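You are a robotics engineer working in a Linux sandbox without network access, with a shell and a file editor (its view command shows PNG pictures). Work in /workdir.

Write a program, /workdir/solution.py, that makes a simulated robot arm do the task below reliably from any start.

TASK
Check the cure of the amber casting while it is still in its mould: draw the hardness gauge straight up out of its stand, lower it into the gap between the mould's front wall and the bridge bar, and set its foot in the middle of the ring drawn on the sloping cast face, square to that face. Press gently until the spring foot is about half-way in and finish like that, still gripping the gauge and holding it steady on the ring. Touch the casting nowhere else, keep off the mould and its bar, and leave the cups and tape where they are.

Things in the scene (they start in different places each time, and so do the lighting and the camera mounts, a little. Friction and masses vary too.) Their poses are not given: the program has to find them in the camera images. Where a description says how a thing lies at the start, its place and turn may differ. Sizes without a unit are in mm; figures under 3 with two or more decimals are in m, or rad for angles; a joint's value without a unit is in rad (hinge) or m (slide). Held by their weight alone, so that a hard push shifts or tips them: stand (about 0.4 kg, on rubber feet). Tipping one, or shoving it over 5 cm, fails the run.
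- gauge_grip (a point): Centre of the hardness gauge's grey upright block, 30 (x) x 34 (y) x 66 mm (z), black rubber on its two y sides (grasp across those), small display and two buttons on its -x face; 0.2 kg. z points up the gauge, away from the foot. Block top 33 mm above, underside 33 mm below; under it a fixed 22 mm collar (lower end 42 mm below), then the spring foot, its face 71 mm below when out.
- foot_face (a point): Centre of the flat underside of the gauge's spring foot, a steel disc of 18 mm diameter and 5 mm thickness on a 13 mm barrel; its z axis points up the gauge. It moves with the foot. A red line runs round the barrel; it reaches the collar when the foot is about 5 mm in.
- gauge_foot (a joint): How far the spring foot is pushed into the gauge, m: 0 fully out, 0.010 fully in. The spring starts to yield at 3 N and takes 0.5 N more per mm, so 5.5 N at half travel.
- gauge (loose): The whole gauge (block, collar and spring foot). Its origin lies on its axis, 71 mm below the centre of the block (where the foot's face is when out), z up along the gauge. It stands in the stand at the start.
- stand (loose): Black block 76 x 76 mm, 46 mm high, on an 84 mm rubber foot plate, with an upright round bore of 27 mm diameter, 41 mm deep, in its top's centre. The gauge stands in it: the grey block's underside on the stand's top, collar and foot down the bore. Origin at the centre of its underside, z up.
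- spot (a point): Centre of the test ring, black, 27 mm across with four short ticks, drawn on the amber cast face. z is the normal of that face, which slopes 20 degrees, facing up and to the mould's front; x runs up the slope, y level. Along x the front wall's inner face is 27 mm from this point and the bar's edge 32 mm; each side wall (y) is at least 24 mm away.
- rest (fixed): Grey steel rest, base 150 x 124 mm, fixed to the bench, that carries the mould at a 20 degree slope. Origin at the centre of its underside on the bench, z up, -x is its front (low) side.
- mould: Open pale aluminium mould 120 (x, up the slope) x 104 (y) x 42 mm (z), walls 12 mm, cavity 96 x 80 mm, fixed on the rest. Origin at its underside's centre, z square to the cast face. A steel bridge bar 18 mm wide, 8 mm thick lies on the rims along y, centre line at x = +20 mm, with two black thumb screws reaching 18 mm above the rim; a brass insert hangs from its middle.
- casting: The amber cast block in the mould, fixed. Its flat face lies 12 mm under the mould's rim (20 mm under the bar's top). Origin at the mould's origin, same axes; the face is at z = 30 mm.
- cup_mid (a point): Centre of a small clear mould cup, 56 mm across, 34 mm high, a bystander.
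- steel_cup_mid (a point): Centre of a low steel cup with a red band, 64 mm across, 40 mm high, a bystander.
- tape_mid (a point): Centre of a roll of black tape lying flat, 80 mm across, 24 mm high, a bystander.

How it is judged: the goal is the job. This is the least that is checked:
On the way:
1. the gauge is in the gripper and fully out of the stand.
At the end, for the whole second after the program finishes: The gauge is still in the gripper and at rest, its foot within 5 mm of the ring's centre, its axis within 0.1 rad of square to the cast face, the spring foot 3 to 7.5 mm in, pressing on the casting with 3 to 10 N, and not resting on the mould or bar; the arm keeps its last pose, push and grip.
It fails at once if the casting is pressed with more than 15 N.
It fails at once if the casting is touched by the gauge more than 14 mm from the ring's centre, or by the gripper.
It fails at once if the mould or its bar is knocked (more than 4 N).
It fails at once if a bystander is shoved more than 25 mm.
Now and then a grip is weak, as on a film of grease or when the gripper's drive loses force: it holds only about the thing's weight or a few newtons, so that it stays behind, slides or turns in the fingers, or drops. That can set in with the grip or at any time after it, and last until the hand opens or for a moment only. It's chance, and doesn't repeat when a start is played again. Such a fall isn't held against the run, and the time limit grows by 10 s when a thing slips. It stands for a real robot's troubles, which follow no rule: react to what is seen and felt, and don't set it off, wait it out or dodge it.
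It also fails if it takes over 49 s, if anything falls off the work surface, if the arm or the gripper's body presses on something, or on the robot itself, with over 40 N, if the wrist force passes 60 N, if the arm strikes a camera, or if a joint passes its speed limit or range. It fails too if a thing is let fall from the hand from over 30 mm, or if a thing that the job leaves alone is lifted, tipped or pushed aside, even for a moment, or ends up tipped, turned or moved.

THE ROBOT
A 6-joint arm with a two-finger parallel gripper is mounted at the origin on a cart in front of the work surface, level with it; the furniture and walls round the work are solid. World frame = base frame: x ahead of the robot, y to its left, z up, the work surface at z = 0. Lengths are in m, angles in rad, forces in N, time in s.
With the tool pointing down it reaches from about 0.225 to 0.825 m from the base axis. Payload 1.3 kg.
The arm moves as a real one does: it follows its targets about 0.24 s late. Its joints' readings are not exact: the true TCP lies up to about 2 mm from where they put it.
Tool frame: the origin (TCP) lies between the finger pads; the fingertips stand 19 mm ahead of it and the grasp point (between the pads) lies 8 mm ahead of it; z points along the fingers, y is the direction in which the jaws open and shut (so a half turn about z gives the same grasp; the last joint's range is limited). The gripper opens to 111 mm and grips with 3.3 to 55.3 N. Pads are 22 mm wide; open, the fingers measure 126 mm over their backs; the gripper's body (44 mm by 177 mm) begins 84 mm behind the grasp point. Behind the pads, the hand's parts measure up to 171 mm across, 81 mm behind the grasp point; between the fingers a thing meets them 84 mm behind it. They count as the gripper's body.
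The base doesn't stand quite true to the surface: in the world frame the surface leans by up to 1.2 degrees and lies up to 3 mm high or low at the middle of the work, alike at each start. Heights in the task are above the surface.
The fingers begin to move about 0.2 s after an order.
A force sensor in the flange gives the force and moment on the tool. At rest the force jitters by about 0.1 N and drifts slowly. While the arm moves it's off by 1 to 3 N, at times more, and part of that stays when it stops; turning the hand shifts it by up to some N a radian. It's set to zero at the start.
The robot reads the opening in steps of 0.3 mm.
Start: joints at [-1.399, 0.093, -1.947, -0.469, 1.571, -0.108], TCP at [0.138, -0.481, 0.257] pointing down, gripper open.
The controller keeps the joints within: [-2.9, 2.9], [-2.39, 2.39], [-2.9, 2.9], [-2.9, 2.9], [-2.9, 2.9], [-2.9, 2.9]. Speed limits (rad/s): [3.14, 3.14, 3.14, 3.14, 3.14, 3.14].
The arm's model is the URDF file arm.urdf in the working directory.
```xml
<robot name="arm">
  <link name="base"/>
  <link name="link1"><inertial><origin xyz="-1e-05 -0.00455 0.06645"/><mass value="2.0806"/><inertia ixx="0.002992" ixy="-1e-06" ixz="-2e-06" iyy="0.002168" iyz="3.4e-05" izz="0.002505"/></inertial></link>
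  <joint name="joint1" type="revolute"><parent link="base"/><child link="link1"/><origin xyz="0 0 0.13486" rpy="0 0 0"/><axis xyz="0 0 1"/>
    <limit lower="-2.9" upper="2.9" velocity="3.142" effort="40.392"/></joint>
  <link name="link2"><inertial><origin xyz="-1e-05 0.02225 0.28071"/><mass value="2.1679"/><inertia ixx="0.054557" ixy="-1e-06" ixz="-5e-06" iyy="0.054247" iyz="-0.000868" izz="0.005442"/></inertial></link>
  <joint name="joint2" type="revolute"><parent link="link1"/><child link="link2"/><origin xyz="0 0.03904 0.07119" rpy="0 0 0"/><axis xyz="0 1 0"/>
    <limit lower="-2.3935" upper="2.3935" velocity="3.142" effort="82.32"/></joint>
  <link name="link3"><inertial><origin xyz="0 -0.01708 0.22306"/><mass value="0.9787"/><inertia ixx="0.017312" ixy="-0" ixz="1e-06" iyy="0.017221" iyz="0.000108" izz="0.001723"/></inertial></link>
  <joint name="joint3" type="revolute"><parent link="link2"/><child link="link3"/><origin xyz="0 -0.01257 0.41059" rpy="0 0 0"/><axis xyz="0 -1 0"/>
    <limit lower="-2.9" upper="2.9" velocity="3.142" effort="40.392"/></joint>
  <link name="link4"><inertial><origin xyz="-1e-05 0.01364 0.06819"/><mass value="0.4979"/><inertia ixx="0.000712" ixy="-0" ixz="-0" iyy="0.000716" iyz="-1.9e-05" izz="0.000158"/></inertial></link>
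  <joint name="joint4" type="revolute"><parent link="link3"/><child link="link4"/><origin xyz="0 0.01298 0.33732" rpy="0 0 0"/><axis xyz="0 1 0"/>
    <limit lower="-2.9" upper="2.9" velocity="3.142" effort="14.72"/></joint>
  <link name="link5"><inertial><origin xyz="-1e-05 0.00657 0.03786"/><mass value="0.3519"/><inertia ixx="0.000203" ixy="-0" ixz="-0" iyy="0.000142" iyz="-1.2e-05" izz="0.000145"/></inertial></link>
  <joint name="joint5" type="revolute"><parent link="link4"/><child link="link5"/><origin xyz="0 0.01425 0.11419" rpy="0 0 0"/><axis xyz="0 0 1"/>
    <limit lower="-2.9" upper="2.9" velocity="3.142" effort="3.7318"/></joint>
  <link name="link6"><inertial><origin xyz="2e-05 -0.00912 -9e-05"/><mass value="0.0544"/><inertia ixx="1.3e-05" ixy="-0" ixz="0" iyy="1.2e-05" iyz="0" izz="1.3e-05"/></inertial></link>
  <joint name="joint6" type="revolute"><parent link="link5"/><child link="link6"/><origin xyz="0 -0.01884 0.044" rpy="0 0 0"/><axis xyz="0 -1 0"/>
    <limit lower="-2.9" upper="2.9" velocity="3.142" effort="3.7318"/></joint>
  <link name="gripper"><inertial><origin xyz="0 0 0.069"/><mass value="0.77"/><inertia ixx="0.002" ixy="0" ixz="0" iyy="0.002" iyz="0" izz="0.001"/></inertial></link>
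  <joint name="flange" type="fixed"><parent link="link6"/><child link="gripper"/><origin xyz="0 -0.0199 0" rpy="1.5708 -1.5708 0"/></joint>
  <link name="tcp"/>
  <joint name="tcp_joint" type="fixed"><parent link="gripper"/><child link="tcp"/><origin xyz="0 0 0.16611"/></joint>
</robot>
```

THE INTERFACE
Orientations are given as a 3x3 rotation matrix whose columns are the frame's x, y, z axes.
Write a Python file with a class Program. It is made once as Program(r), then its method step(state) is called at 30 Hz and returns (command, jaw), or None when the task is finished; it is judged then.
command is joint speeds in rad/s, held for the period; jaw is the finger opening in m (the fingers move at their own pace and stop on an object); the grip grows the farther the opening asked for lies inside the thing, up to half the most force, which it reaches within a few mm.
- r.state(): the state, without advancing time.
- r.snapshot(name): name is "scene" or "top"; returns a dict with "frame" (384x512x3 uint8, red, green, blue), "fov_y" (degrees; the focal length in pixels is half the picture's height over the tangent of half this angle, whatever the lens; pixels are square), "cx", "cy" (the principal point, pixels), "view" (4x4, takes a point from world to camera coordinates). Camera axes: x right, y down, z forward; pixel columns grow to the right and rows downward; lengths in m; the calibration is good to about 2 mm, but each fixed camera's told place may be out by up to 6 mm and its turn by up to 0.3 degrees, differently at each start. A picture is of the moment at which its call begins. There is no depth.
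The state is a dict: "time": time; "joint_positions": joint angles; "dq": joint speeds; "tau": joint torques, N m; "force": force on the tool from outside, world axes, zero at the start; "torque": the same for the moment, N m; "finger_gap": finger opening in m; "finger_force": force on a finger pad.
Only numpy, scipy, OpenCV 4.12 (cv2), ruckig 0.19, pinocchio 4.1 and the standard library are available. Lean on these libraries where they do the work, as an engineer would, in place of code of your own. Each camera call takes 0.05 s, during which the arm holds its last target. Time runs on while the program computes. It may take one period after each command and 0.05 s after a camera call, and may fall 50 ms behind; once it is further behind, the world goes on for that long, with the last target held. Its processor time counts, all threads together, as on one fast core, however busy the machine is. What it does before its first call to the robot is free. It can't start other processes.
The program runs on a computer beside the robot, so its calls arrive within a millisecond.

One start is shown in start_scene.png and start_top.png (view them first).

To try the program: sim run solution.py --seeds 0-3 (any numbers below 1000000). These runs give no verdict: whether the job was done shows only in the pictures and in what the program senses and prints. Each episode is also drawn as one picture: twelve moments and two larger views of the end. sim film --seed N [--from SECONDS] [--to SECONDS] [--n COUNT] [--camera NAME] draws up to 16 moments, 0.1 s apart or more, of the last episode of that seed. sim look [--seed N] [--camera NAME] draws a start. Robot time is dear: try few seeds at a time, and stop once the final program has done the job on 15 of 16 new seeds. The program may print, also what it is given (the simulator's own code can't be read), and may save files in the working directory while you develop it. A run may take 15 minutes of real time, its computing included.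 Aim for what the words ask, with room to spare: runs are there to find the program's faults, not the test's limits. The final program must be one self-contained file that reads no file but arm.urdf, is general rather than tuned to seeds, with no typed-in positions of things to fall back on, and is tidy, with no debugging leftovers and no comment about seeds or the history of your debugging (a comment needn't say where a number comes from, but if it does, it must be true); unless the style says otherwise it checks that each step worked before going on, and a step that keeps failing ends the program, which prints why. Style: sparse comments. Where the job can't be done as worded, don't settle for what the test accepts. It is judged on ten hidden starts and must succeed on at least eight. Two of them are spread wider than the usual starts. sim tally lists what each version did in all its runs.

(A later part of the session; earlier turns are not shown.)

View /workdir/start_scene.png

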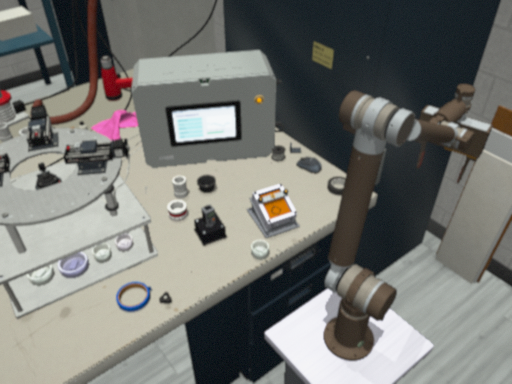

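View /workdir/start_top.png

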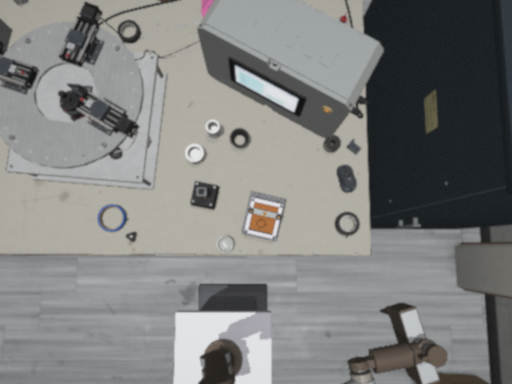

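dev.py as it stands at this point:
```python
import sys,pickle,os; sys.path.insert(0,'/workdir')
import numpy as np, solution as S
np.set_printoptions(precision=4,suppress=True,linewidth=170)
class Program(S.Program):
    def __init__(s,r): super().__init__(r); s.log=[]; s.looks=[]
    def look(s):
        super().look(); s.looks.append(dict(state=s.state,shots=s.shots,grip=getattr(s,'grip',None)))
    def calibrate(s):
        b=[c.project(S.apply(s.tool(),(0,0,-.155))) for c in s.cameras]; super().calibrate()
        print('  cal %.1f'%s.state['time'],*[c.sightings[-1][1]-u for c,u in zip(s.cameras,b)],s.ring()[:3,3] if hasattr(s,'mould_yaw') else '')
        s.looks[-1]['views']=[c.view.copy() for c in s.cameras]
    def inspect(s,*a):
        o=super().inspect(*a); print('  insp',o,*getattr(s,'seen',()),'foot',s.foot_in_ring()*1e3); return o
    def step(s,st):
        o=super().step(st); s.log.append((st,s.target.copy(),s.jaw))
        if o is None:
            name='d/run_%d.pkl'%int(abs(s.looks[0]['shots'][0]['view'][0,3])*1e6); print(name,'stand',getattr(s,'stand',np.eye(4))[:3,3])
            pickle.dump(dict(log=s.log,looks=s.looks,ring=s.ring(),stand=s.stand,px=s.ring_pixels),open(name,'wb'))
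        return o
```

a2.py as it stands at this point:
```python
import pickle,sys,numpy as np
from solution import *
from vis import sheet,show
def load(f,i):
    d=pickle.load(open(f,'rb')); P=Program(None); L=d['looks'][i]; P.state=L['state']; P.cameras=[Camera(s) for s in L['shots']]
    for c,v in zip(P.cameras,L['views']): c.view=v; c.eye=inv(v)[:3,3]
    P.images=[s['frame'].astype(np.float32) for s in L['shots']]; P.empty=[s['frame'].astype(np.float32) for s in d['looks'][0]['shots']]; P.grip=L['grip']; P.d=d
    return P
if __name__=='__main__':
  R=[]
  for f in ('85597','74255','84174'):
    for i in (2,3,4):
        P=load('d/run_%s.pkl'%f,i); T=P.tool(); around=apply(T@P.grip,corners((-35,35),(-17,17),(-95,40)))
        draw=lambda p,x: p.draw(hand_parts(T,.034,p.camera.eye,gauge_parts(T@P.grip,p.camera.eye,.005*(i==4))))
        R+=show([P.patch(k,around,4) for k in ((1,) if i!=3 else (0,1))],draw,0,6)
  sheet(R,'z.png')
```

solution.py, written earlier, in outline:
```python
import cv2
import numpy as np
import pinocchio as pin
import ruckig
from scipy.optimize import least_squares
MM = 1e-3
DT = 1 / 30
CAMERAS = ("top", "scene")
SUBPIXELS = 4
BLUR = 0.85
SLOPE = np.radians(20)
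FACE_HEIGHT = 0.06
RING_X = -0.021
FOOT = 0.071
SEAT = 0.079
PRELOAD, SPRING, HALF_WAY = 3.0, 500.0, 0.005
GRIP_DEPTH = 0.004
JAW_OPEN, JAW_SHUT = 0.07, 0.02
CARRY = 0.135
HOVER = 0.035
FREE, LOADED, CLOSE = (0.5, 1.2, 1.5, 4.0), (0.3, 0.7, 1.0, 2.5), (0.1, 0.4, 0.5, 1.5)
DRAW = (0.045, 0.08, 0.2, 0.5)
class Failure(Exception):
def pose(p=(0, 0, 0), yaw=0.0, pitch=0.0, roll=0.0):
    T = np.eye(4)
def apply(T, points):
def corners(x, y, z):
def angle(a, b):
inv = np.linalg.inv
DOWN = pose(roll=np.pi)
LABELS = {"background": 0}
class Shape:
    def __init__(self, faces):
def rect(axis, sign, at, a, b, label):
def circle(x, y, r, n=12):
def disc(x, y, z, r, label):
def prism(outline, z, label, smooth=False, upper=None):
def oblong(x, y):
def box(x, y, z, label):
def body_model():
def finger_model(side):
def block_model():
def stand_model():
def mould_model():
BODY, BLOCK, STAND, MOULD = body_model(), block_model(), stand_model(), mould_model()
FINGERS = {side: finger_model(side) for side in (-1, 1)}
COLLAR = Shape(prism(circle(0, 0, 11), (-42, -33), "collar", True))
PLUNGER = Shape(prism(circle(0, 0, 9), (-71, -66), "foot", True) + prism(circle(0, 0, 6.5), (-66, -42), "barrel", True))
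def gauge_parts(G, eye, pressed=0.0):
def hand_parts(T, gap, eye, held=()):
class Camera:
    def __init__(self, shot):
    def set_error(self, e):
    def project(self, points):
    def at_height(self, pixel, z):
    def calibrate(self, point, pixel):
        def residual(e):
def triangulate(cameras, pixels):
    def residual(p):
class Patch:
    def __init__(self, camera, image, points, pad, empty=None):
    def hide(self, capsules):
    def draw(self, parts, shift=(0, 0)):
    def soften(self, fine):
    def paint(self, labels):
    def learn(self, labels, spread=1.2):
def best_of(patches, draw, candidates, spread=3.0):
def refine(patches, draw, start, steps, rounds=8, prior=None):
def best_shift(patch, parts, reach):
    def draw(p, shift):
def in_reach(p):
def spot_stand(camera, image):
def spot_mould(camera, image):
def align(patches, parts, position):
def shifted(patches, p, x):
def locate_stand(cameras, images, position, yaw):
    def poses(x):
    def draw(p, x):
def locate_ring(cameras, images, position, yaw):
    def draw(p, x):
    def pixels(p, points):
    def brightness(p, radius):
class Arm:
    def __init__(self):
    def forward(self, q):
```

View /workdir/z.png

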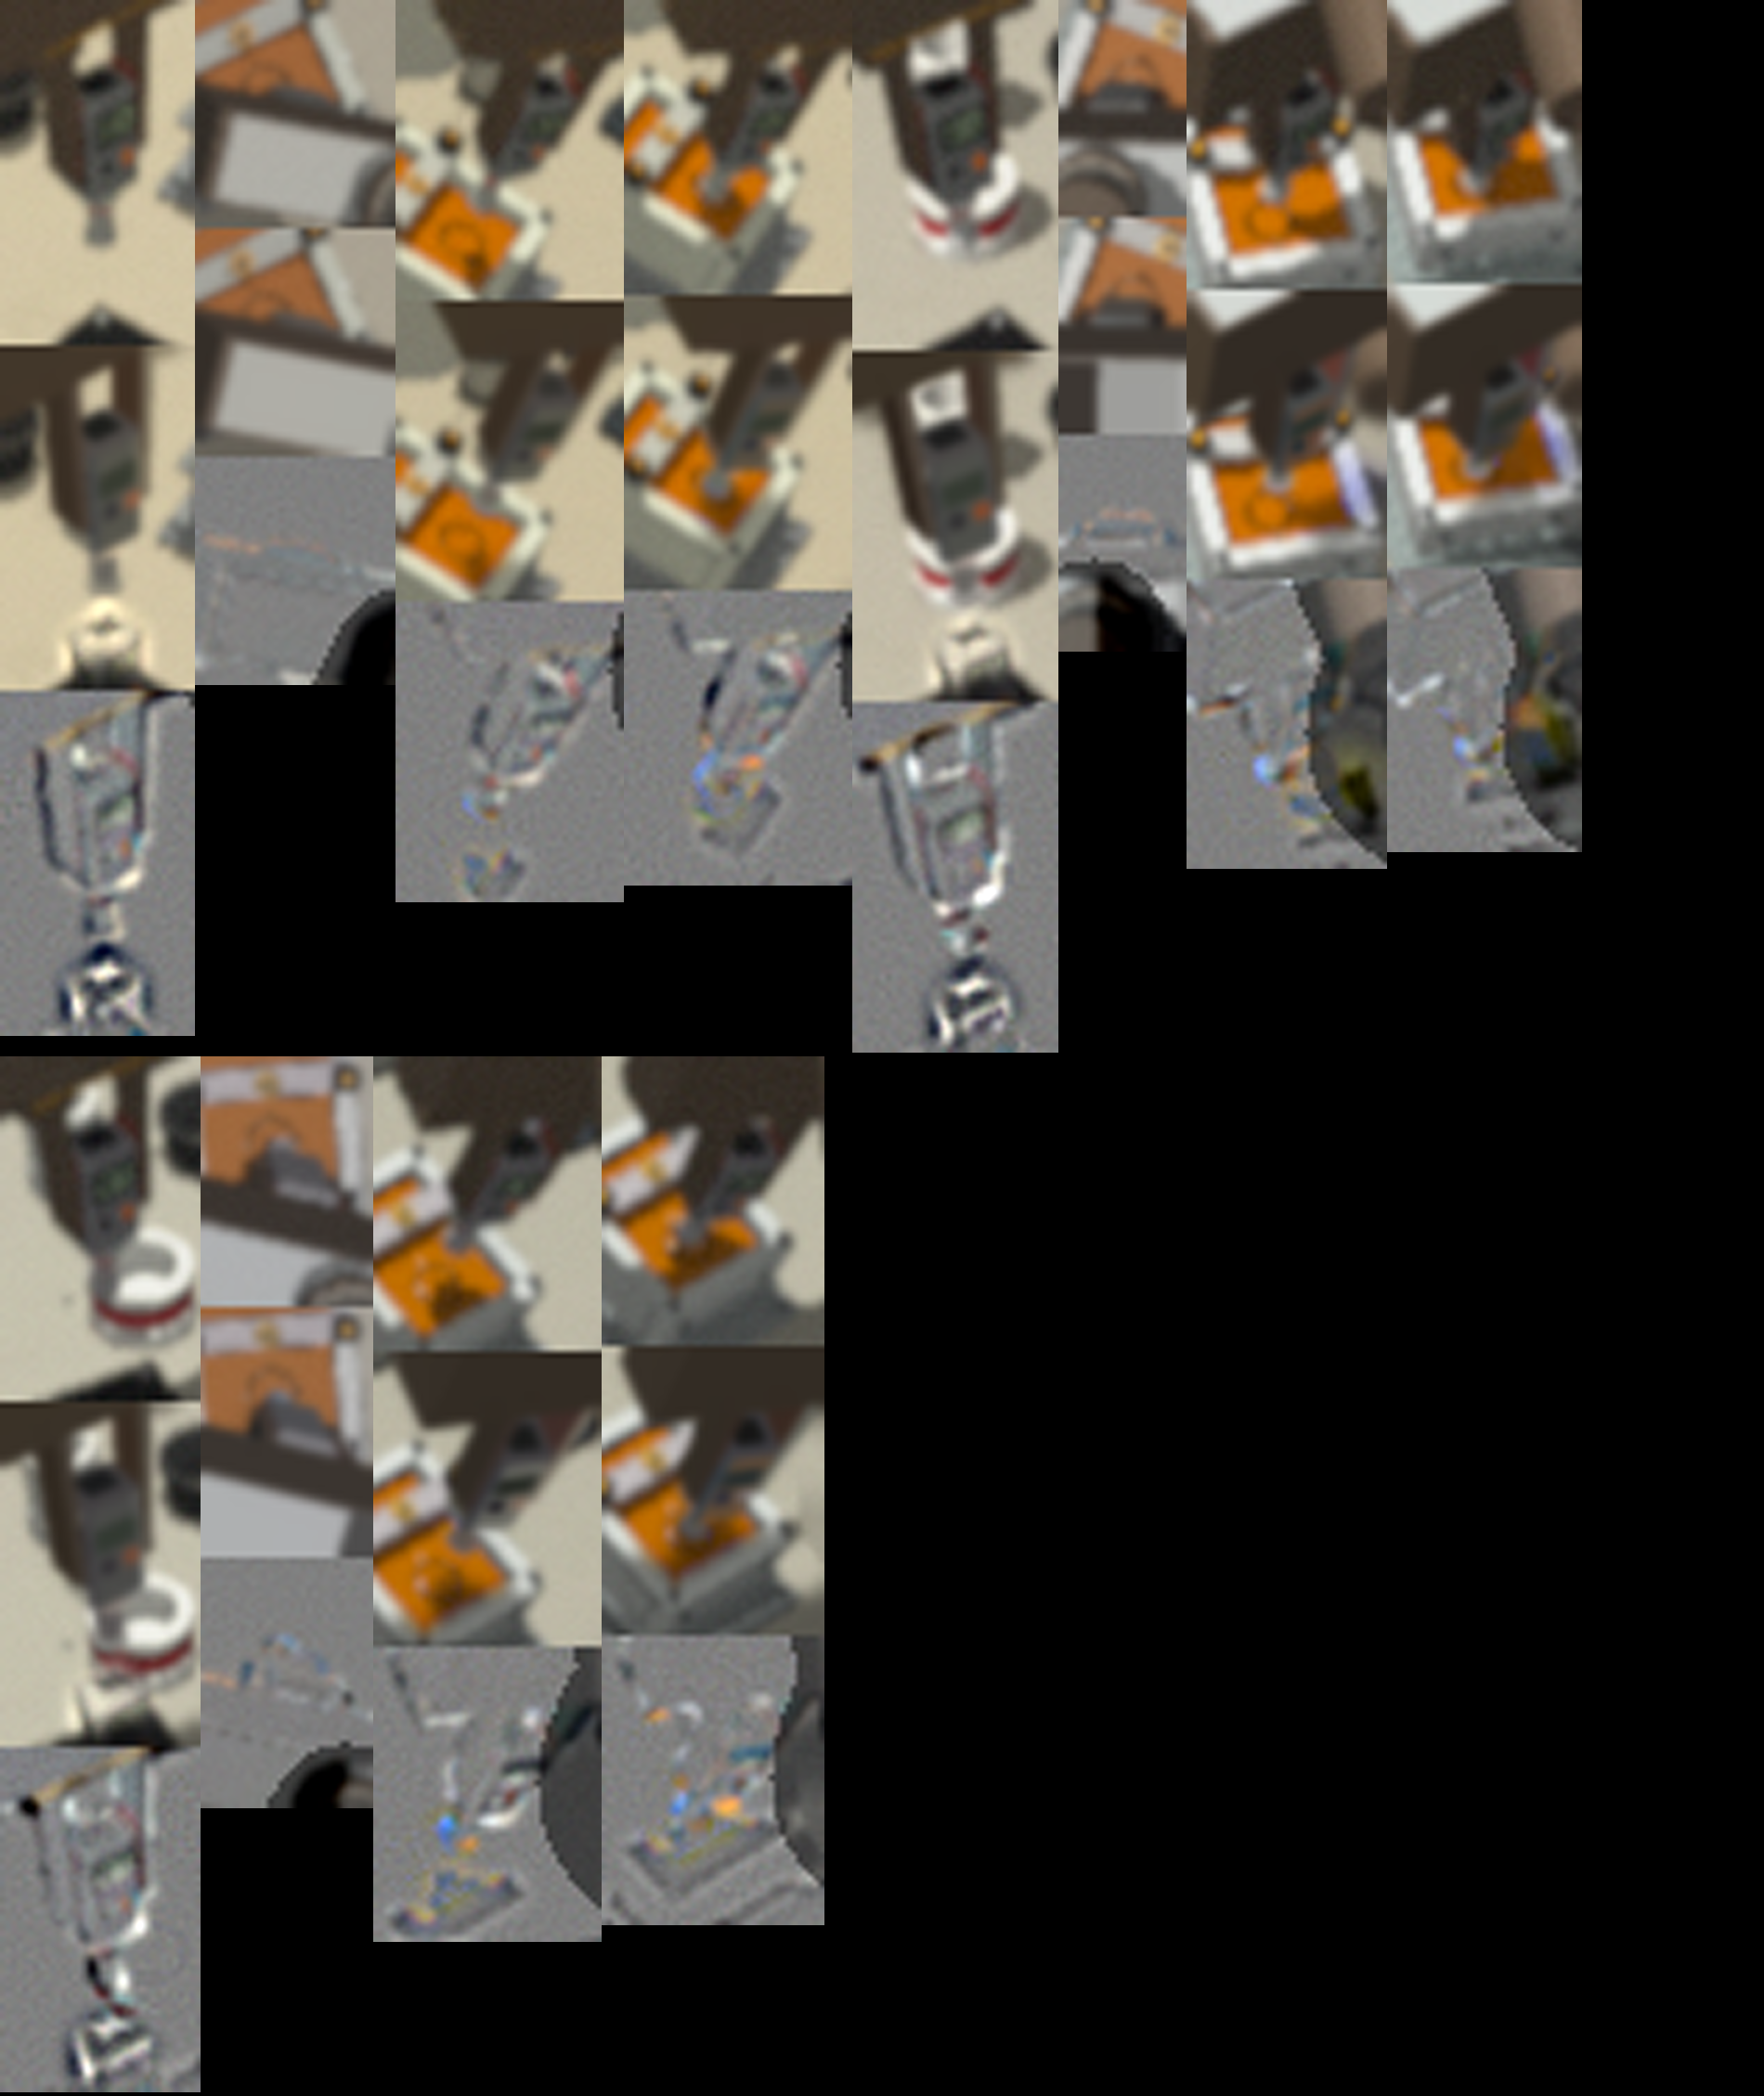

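```bash
cd /workdir; cat > dev2.py <<'E'
import sys; sys.path.insert(0,'/workdir')
import dev, numpy as np
from solution import *
class Program(dev.Program):
    def run(s):
        gauge=yield from s.survey()
        print(gauge)
        yield from s.pick(gauge)
        print(s.grip)
        yield from s.move(pose((.5,0,.4),0,-.6)@DOWN,FREE)
        for a in (0,1.57,2.6,-.8,-1.57):
            yield from s.move(pose((.47,-.05,.85),0,-1.45)@DOWN@pose(yaw=a),(.4,1,1.5,4))
            yield from s.settle(); yield from s.wait(.3); s.look(); s.looks[-1]['views']=[c.view.copy() for c in s.cameras]
E
sim run dev2.py --seeds 3-3; cat > a3.py <<'E'
from a2 import *
R=[]
for i in range(3,8):
    P=load('d/run_84174.pkl',i); T=P.tool(); c=P.cameras[0]
    G=T@P.grip; up=G[:3,2]; view=G[:3,3]-c.eye; side=np.cross(up,view); side/=np.linalg.norm(side)
    V,U=np.mgrid[100:-85:-.2,-38:38:.2]*MM
    uv=c.project(G[:3,3]+V[...,None]*up+U[...,None]*side).astype(np.float32)
    im=cv2.remap(P.images[0],uv,None,cv2.INTER_CUBIC); im=np.clip(255*(np.clip(im,0,255)/255)**.6,0,255).astype(np.uint8)[...,::-1].copy()
    im[::5,190]=(0,255,0)
    for z in (33,0,-33,-42,-71): im[int((100-z)*5),::5]=(0,255,0)
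    R.append(im)
sheet(R,'z.png')
E
python3 a3.py
```

View /workdir/z.png

```text
seed 3: ran (19.85 s, 0.98 s of it while the program computed)
  peaks (forces smoothed over 0.04 s; joint_speed as a share of its limit): {'wrist_N': 4.57, 'joint_speed': 0.48}
  printed:
      cal 2.7 [1.7211 0.1312] [-0.2524 -0.4255] 
    [[ 0.9977 -0.0675  0.      0.5197]
     [ 0.0675  0.9977  0.      0.1472]
     [ 0.      0.      1.      0.0756]
     [ 0.      0.      0.      1.    ]]
      cal 9.9 [-0.0236 -0.0296] [ 0.0688 -0.0432] [ 0.4536 -0.2029  0.062 ]
      insp False [0.0023 0.0011 0.0141] [0.0032 0.     0.0011] [np.float64(0.07252452334188762), np.float64(0.38729625890917474)] foot [115.963  343.2624  39.9292]
    [[ 1.     0.     0.    -0.   ]
     [ 0.    -1.    -0.     0.   ]
     [ 0.     0.    -1.     0.004]
     [ 0.     0.     0.     1.   ]]
    Stopped at 18.4 s: cannot reach [ 0.47 -0.05  0.85]
    d/run_84174.pkl stand [ 0.52    0.1473 -0.0034]
seed 3 drawn, picture: /workdir/pics/film_14_3.png
1 run
Traceback (most recent call last):
  File "/workdir/a3.py", line 4, in <module>
    P=load('d/run_84174.pkl',i); T=P.tool(); c=P.cameras[0]
  File "/workdir/a2.py", line 5, in load
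    d=pickle.load(open(f,'rb')); P=Program(None); L=d['looks'][i]; P.state=L['state']; P.cameras=[Camera(s) for s in L['shots']]
                                                    ~~~~~~~~~~^^^
IndexError: list index out of range
```

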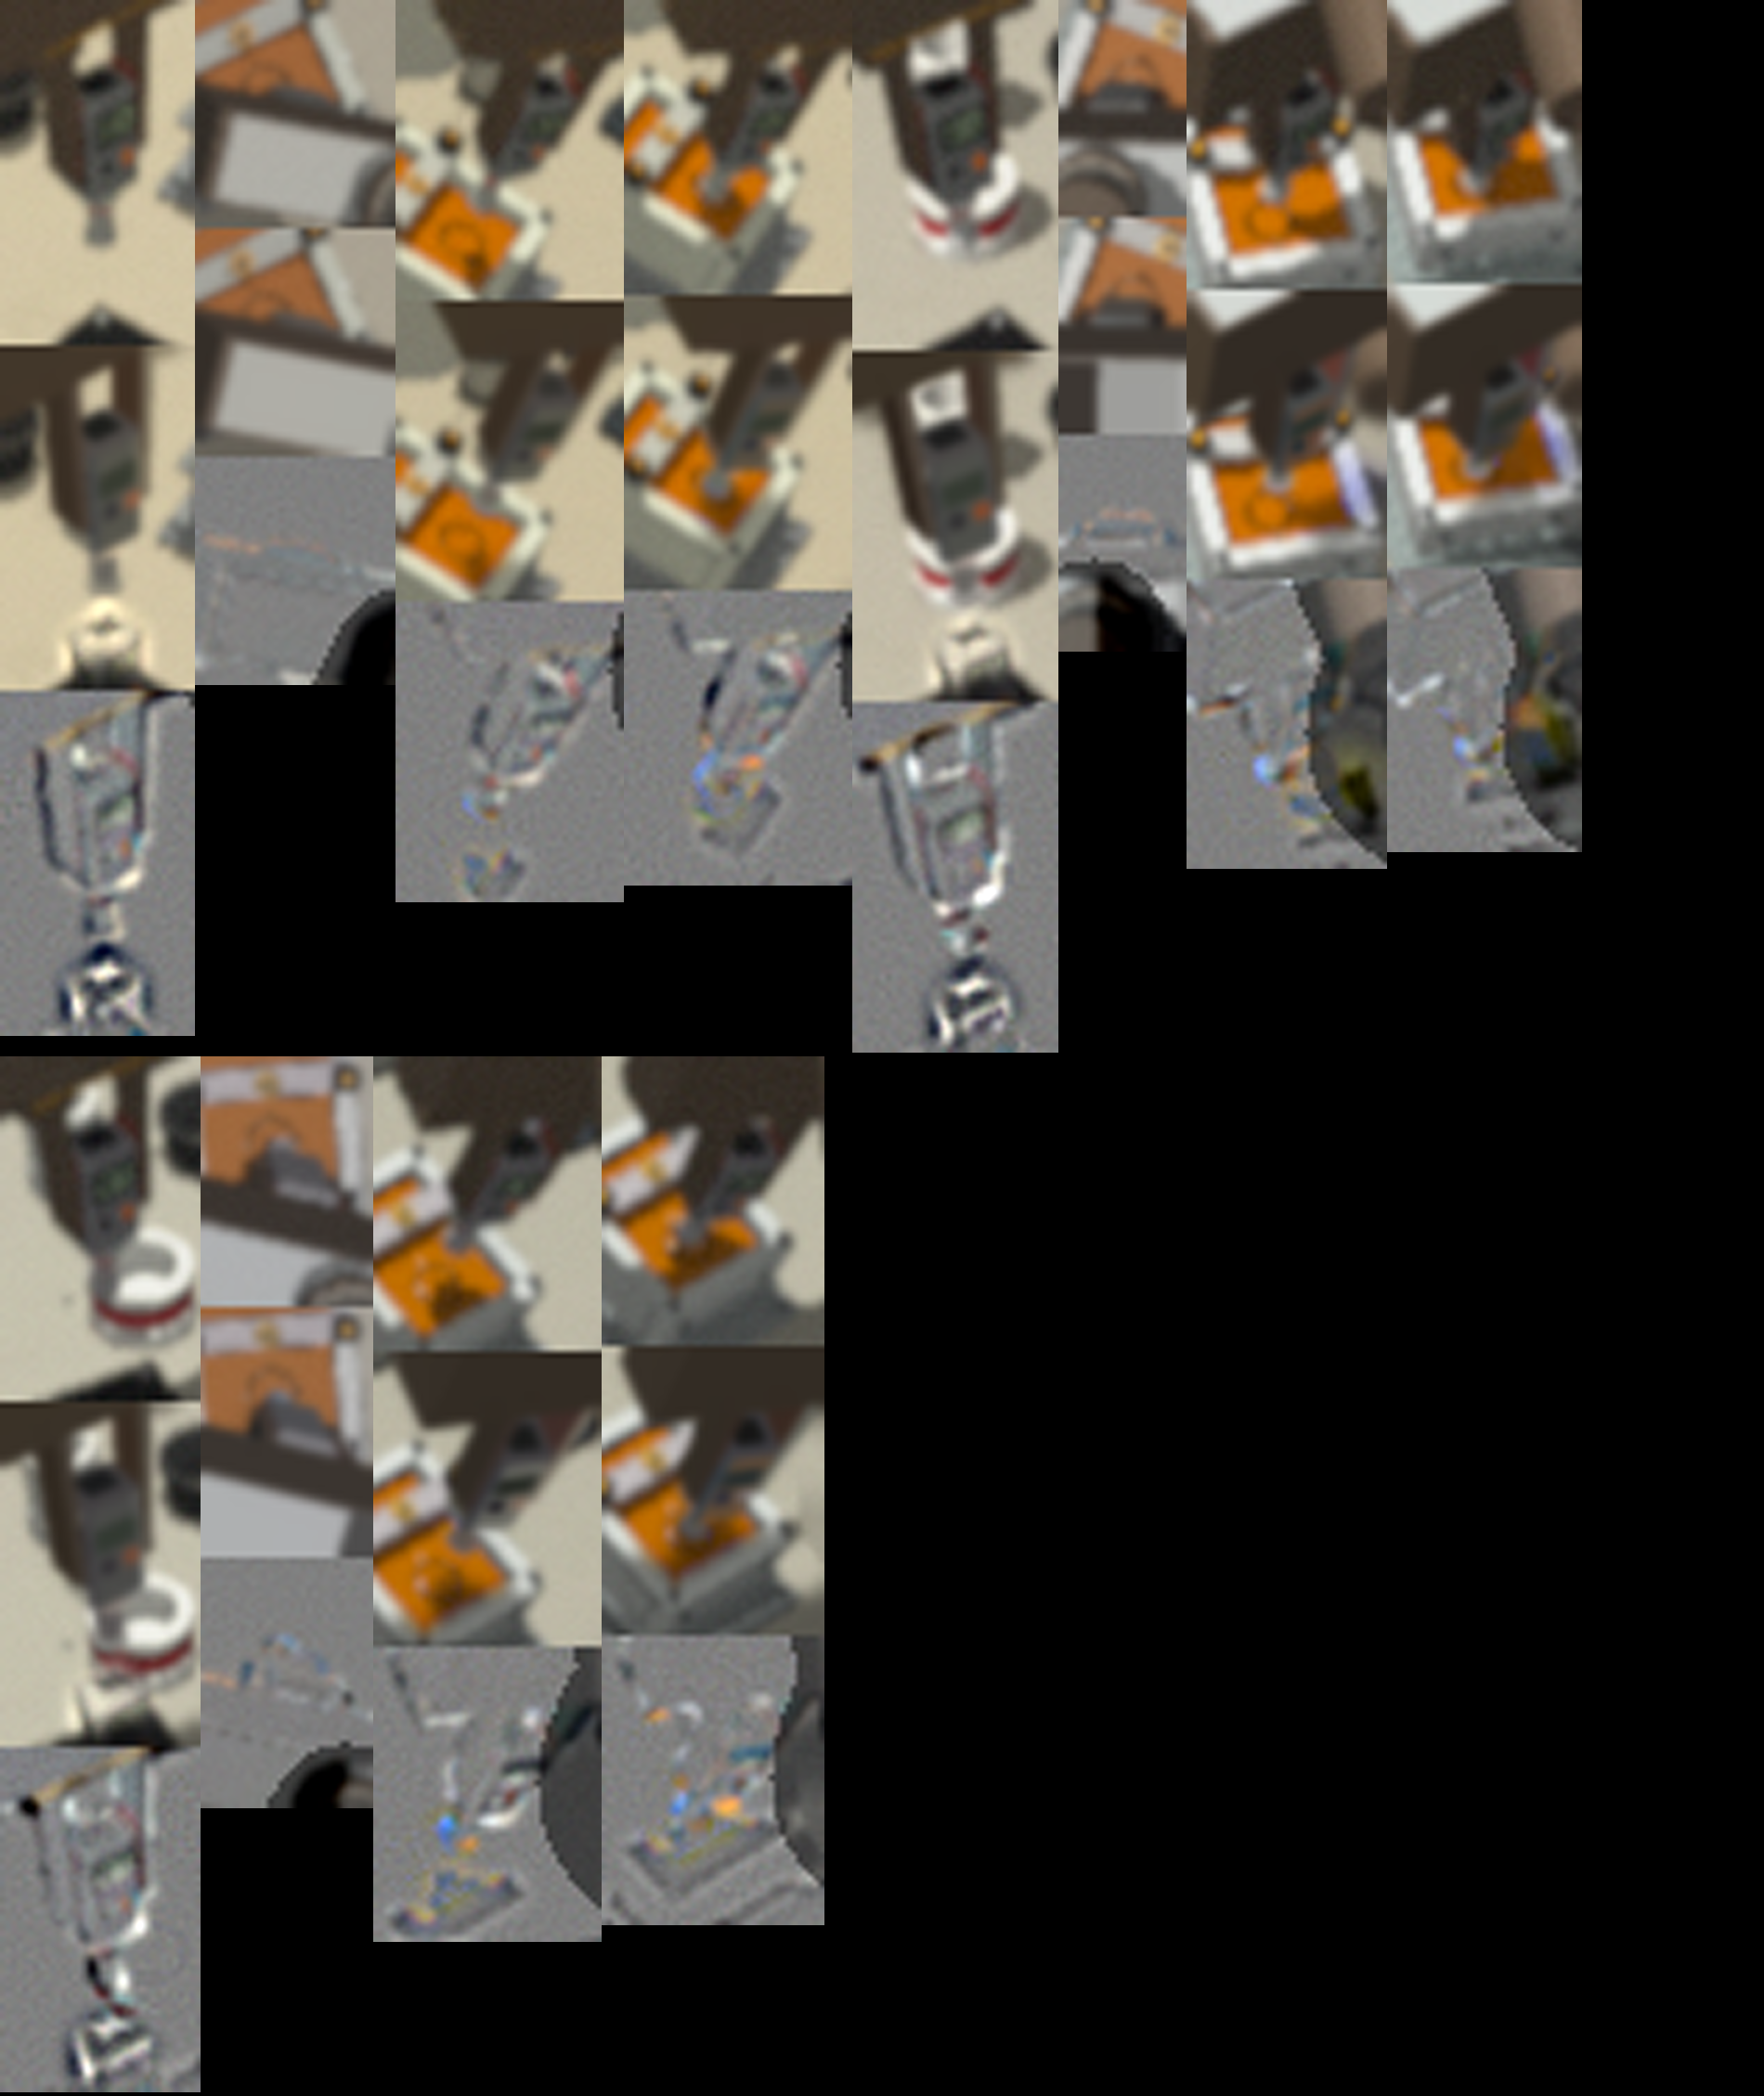

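```bash
cd /workdir; sed -i 's/range(3,8)/range(3,6)/' a3.py; python3 a3.py; cp d/run_84174.pkl d/close.pkl
```

View /workdir/z.png

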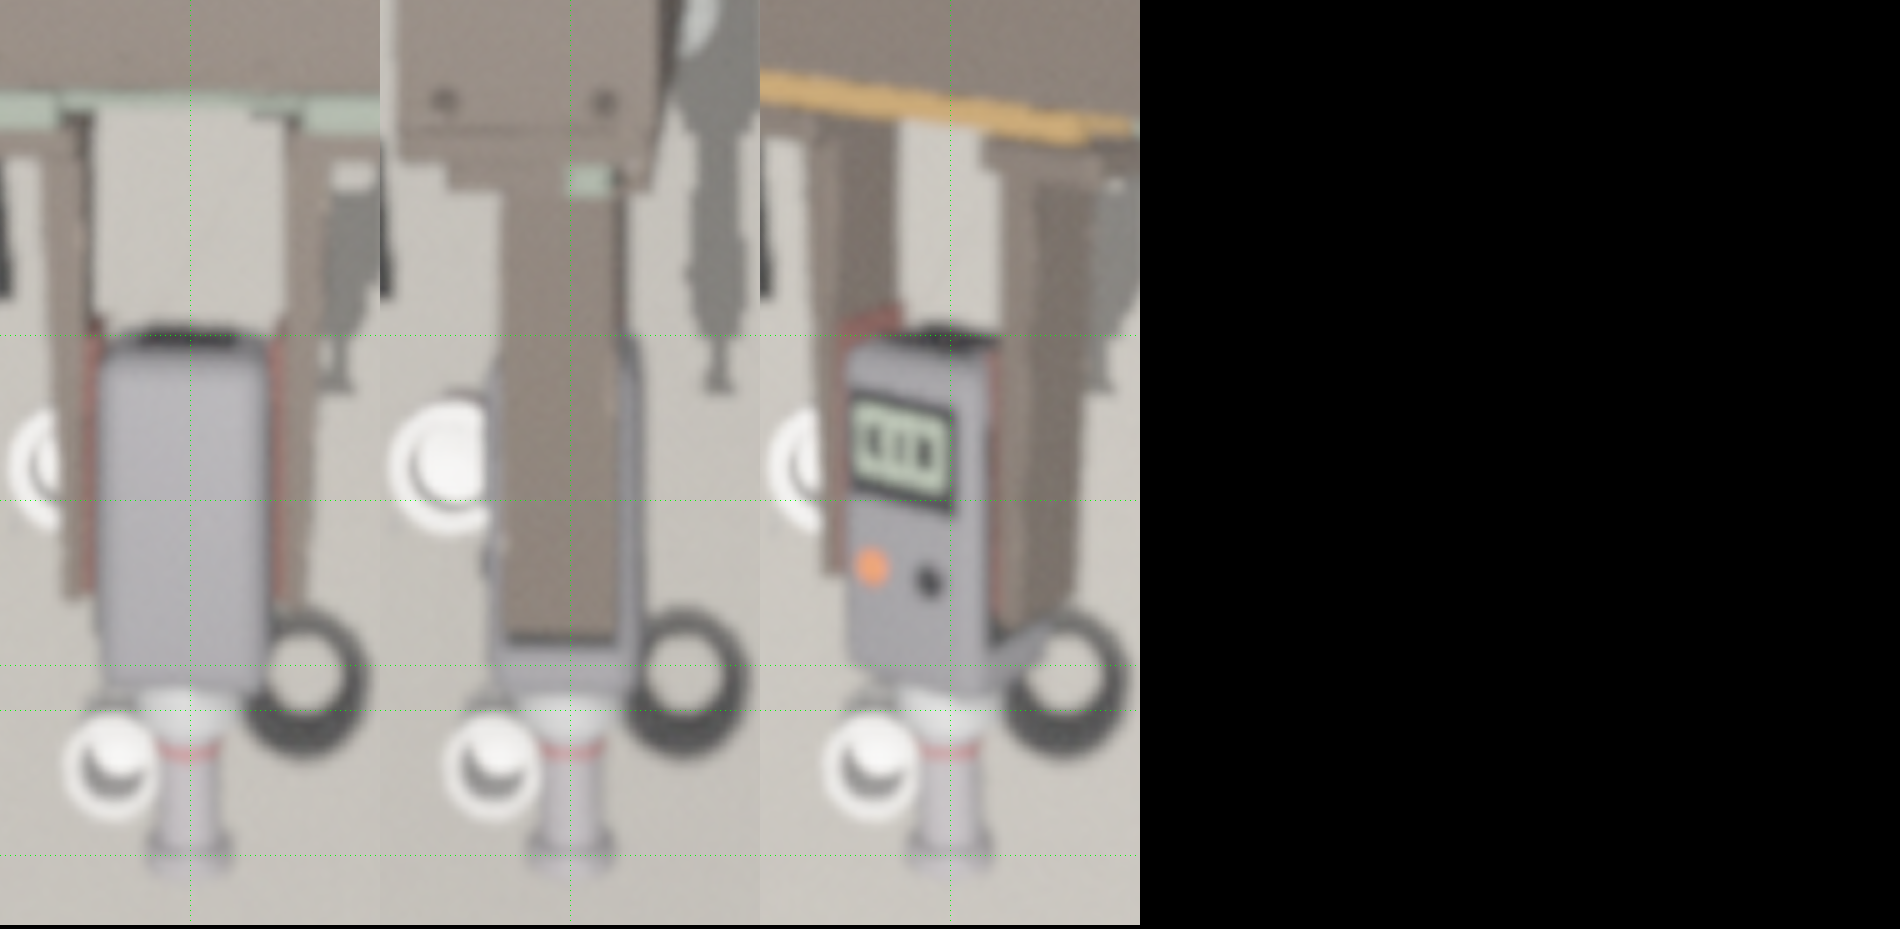

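```bash
cd /workdir; cat > a4.py <<'E'
from a2 import *
from functools import lru_cache
np.set_printoptions(precision=1,suppress=True,linewidth=190)
def octagon(x,y,c): return [(x, c - y), (x, y - c), (x - c, y), (c - x, y), (-x, y - c), (-x, c - y), (c - x, -y), (x - c, -y)]
@lru_cache(None)
def block(x,y,c,e,z0,z1,ez,cx,cy,cz,rx,r0,r1,dy,d0,d1,by,bz,br,colr,colz,bar,fr,f0,f1):
    mid,end=octagon(x,y,c),octagon(x-e,y-e,c*.6)
    F=prism(end,(z0,z0+ez),'heel',upper=mid)[:-1]+prism(mid,(z0+ez,z1-ez),'block')[:-2]+prism(mid,(z1-ez,z1),'crown',upper=end)
    F+=box((-cx,cx),(-cy,cy),(z1,cz),'cap')
    for s in(-1,1): F+=rect(1,s,s*17,(-rx,rx),(r0,r1),f'rubber{s}')
    F+=rect(0,-1,-15,(-dy,dy),(d0,d1),'bezel')+rect(0,-1,-15,(2-dy,dy-2),(d0+2,d1-2),'display')+rect(0,-1,-16,(-by-br,-by+br),(bz-br,bz+br),'orange')+rect(0,-1,-16,(by-br,by+br),(bz-br,bz+br),'button')
    return Shape(F),Shape(prism(circle(0,0,colr),(colz,-33),'collar',True)),Shape(prism(circle(0,0,fr),(f0,f1),'foot',True)+prism(circle(0,0,bar),(f1,-42),'barrel',True))
@lru_cache(None)
def hand(w,ri,ro,ti,to,zt,pz,bx,by,zf,cw,cl,cz,px,py):
    out=[]
    for s in(-1,1):
        ob=lambda y,w=w: oblong((-w,w),sorted(s*np.array(y)))
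        out.append(Shape(prism(ob((ri,ro)),(-76,zt),f'finger{s}',upper=ob((ti,to)))+prism(ob((2,cl),cw),(-84,cz),f'slide{s}')+rect(1,-s,0,(-w,w),(pz,zt),'pad')))
    F=box((-bx,bx),(-by,by),(-166,zf),'body'); cuts=(-py,-62,-40,0,40,62,py)
    for y in zip(cuts,cuts[1:]): F+=rect(2,-1,-166,(-px,px),y,f'plate{round(y[0],-1)}')
    return out+[Shape(F)]
D0=[15,16,3,3,-33,33,4,8,9,35,11,-24,24,12,1,21,7,-11,3.3,11,-42,6.5,9,-71,-66, 11,3,11,1,6,19,-32,22,88.5,-82,16,28,-73,20,83]
def draw(p,d,x):
    b,c,pl=block(*d[:25]); f0,f1,body=hand(*d[25:]); T=p.T; G=T@pose((x[2],0,x[3]),pitch=x[4])@p.grip
    near=1 if apply(inv(T),p.camera.eye)[1]>0 else -1; f={-1:f0,1:f1}; fb,ff=[(f[s],T@pose((0,s*.017,0))) for s in(-near,near)]
    return p.draw([fb,(pl,G@pose((0,0,p.pr))),(c,G),(b,G),ff,(body,T)],x[:2])
if __name__=='__main__':
  PS=[]
  for f,ii in (('close',(2,3,4,5)),('run_85597',(2,3,4)),('run_74255',(2,3,4))):
    for i in ii:
        P=load('d/%s.pkl'%f,i); T=P.tool(); close=f=='close' and i>2
        for k in ((0,) if close else (1,) if i==2 else (0,1)):
            p=P.patch(k,np.vstack([apply(T@P.grip,corners((-25,25),(-25,25),(-75,40))),apply(T,corners((-22,22),(-88,88),(-166,-84)))]),5); p.T=T; p.grip=P.grip; p.pr=.005*(i==4 and not close); p.x=np.zeros(5); p.n=(f,i,k); PS.append(p)
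  d=np.array(D0,float)
  for it in range(5):
    for p in PS: p.x[:2]=refine([p],lambda p,x:draw(p,d,np.r_[x,0,0,0]),p.x[:2],(.4,.4))
    d=refine(PS,lambda p,d:draw(p,d,p.x),d,[.8]*len(d),4,(np.array(D0,float),np.ones(len(d)))); print(d[:25],'\n',d[25:],np.mean([p.misfit for p in PS]))
  np.set_printoptions(precision=2)
  for p in PS:
    x=refine([p],lambda p,x:draw(p,d,np.r_[p.x[:2],x]),np.zeros(3),(.0015,.0015,.03)); print(p.n,p.x[:2],x*[1e3,1e3,1],'foot %.1f'%(x[0]*1e3+75*x[2]),'%.2f'%p.misfit)
  sheet(sum([show([p],lambda p,x:draw(p,d,p.x),0,3) for p in PS[:9]],[]),'z.png')
E
OMP_NUM_THREADS=1 python3 a4.py
```

View /workdir/z.png

```text
[ 14.9  16.4   3.3   2.8 -33.   32.5   4.1   7.7   9.6  34.3  11.3 -23.2  24.6  12.6   3.3  23.9   6.9 -10.1   3.    8.7 -42.9   5.9   8.9 -71.5 -66.5] 
 [ 10.6   3.5  11.8   1.3   6.5  19.6 -31.6  21.8  88.2 -82.3  16.7  27.3 -74.2  20.1  82.9] 0.21474859403385013
[ 14.9  16.8   3.6   2.7 -32.8  32.3   4.6   7.6   9.5  34.1  11.6 -23.   24.5  12.6   3.6  24.1   6.8  -9.8   3.    8.7 -42.6   5.8   8.9 -71.4 -66.5] 
 [ 10.5   3.5  11.8   1.2   6.5  19.4 -31.5  21.8  88.2 -82.4  16.7  27.1 -74.6  20.1  82.9] 0.2107118193791526
[ 14.9  16.9   3.7   2.6 -32.6  32.2   4.9   7.5   9.5  34.1  11.7 -23.   24.7  12.6   3.8  24.3   6.8  -9.7   3.    8.7 -42.6   5.8   8.9 -71.4 -66.4] 
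 [ 10.5   3.5  11.8   1.3   6.5  19.4 -31.5  21.8  88.2 -82.5  16.7  27.1 -74.6  20.2  82.9] 0.20810766791900587
[ 14.8  16.9   3.7   2.4 -32.5  32.2   5.    7.4   9.4  34.1  11.7 -22.9  24.2  12.6   3.9  24.4   6.9  -9.6   3.    8.7 -42.5   5.8   9.  -71.5 -66.4] 
 [ 10.5   3.5  11.9   1.3   6.5  19.3 -31.6  21.7  88.2 -82.6  16.6  27.1 -74.6  20.2  82.9] 0.20665855320043366
[ 14.8  16.9   3.7   2.4 -32.4  32.2   5.1   7.4   9.4  34.1  11.7 -22.8  24.3  12.6   4.   24.5   6.9  -9.5   2.9   8.7 -42.4   5.8   9.  -71.4 -66.3] 
 [ 10.5   3.5  11.9   1.3   6.5  19.4 -31.6  21.7  88.2 -82.7  16.5  27.3 -74.6  20.2  82.9] 0.20559831890075686
('close', 2, 1) [-0.18 -0.06] [1.31 0.73 0.01] foot 2.2 0.19
('close', 3, 0) [-0.48 -1.13] [-1.24  0.02 -0.01] foot -2.3 0.14
('close', 4, 0) [-0.6  -0.55] [-0.12  0.06  0.01] foot 0.9 0.17
('close', 5, 0) [-0.4 -0.4] [-0.04  0.14 -0.01] foot -0.5 0.10
('run_85597', 2, 1) [-0.31  0.07] [0.66 0.54 0.02] foot 1.9 0.20
('run_85597', 3, 0) [-0.09  0.05] [-0.63 -1.01  0.  ] foot -0.6 0.24
('run_85597', 3, 1) [-0.3   0.09] [0.72 1.02 0.02] foot 1.9 0.11
('run_85597', 4, 0) [-0.06  0.03] [-0.19  1.53 -0.01] foot -1.2 0.22
('run_85597', 4, 1) [-0.14 -0.02] [1.   2.   0.02] foot 2.6 0.16
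('run_74255', 2, 1) [-0.16 -0.05] [1.82 1.52 0.01] foot 2.6 0.23
('run_74255', 3, 0) [0.   0.02] [-0.56  0.82 -0.02] foot -2.3 0.32
('run_74255', 3, 1) [-0.05  0.07] [0.61 1.35 0.03] foot 3.0 0.20
('run_74255', 4, 0) [-0.    0.03] [-1.26  2.71 -0.02] foot -2.5 0.31
('run_74255', 4, 1) [-0.05 -0.07] [1.08 3.56 0.03] foot 3.1 0.18
```

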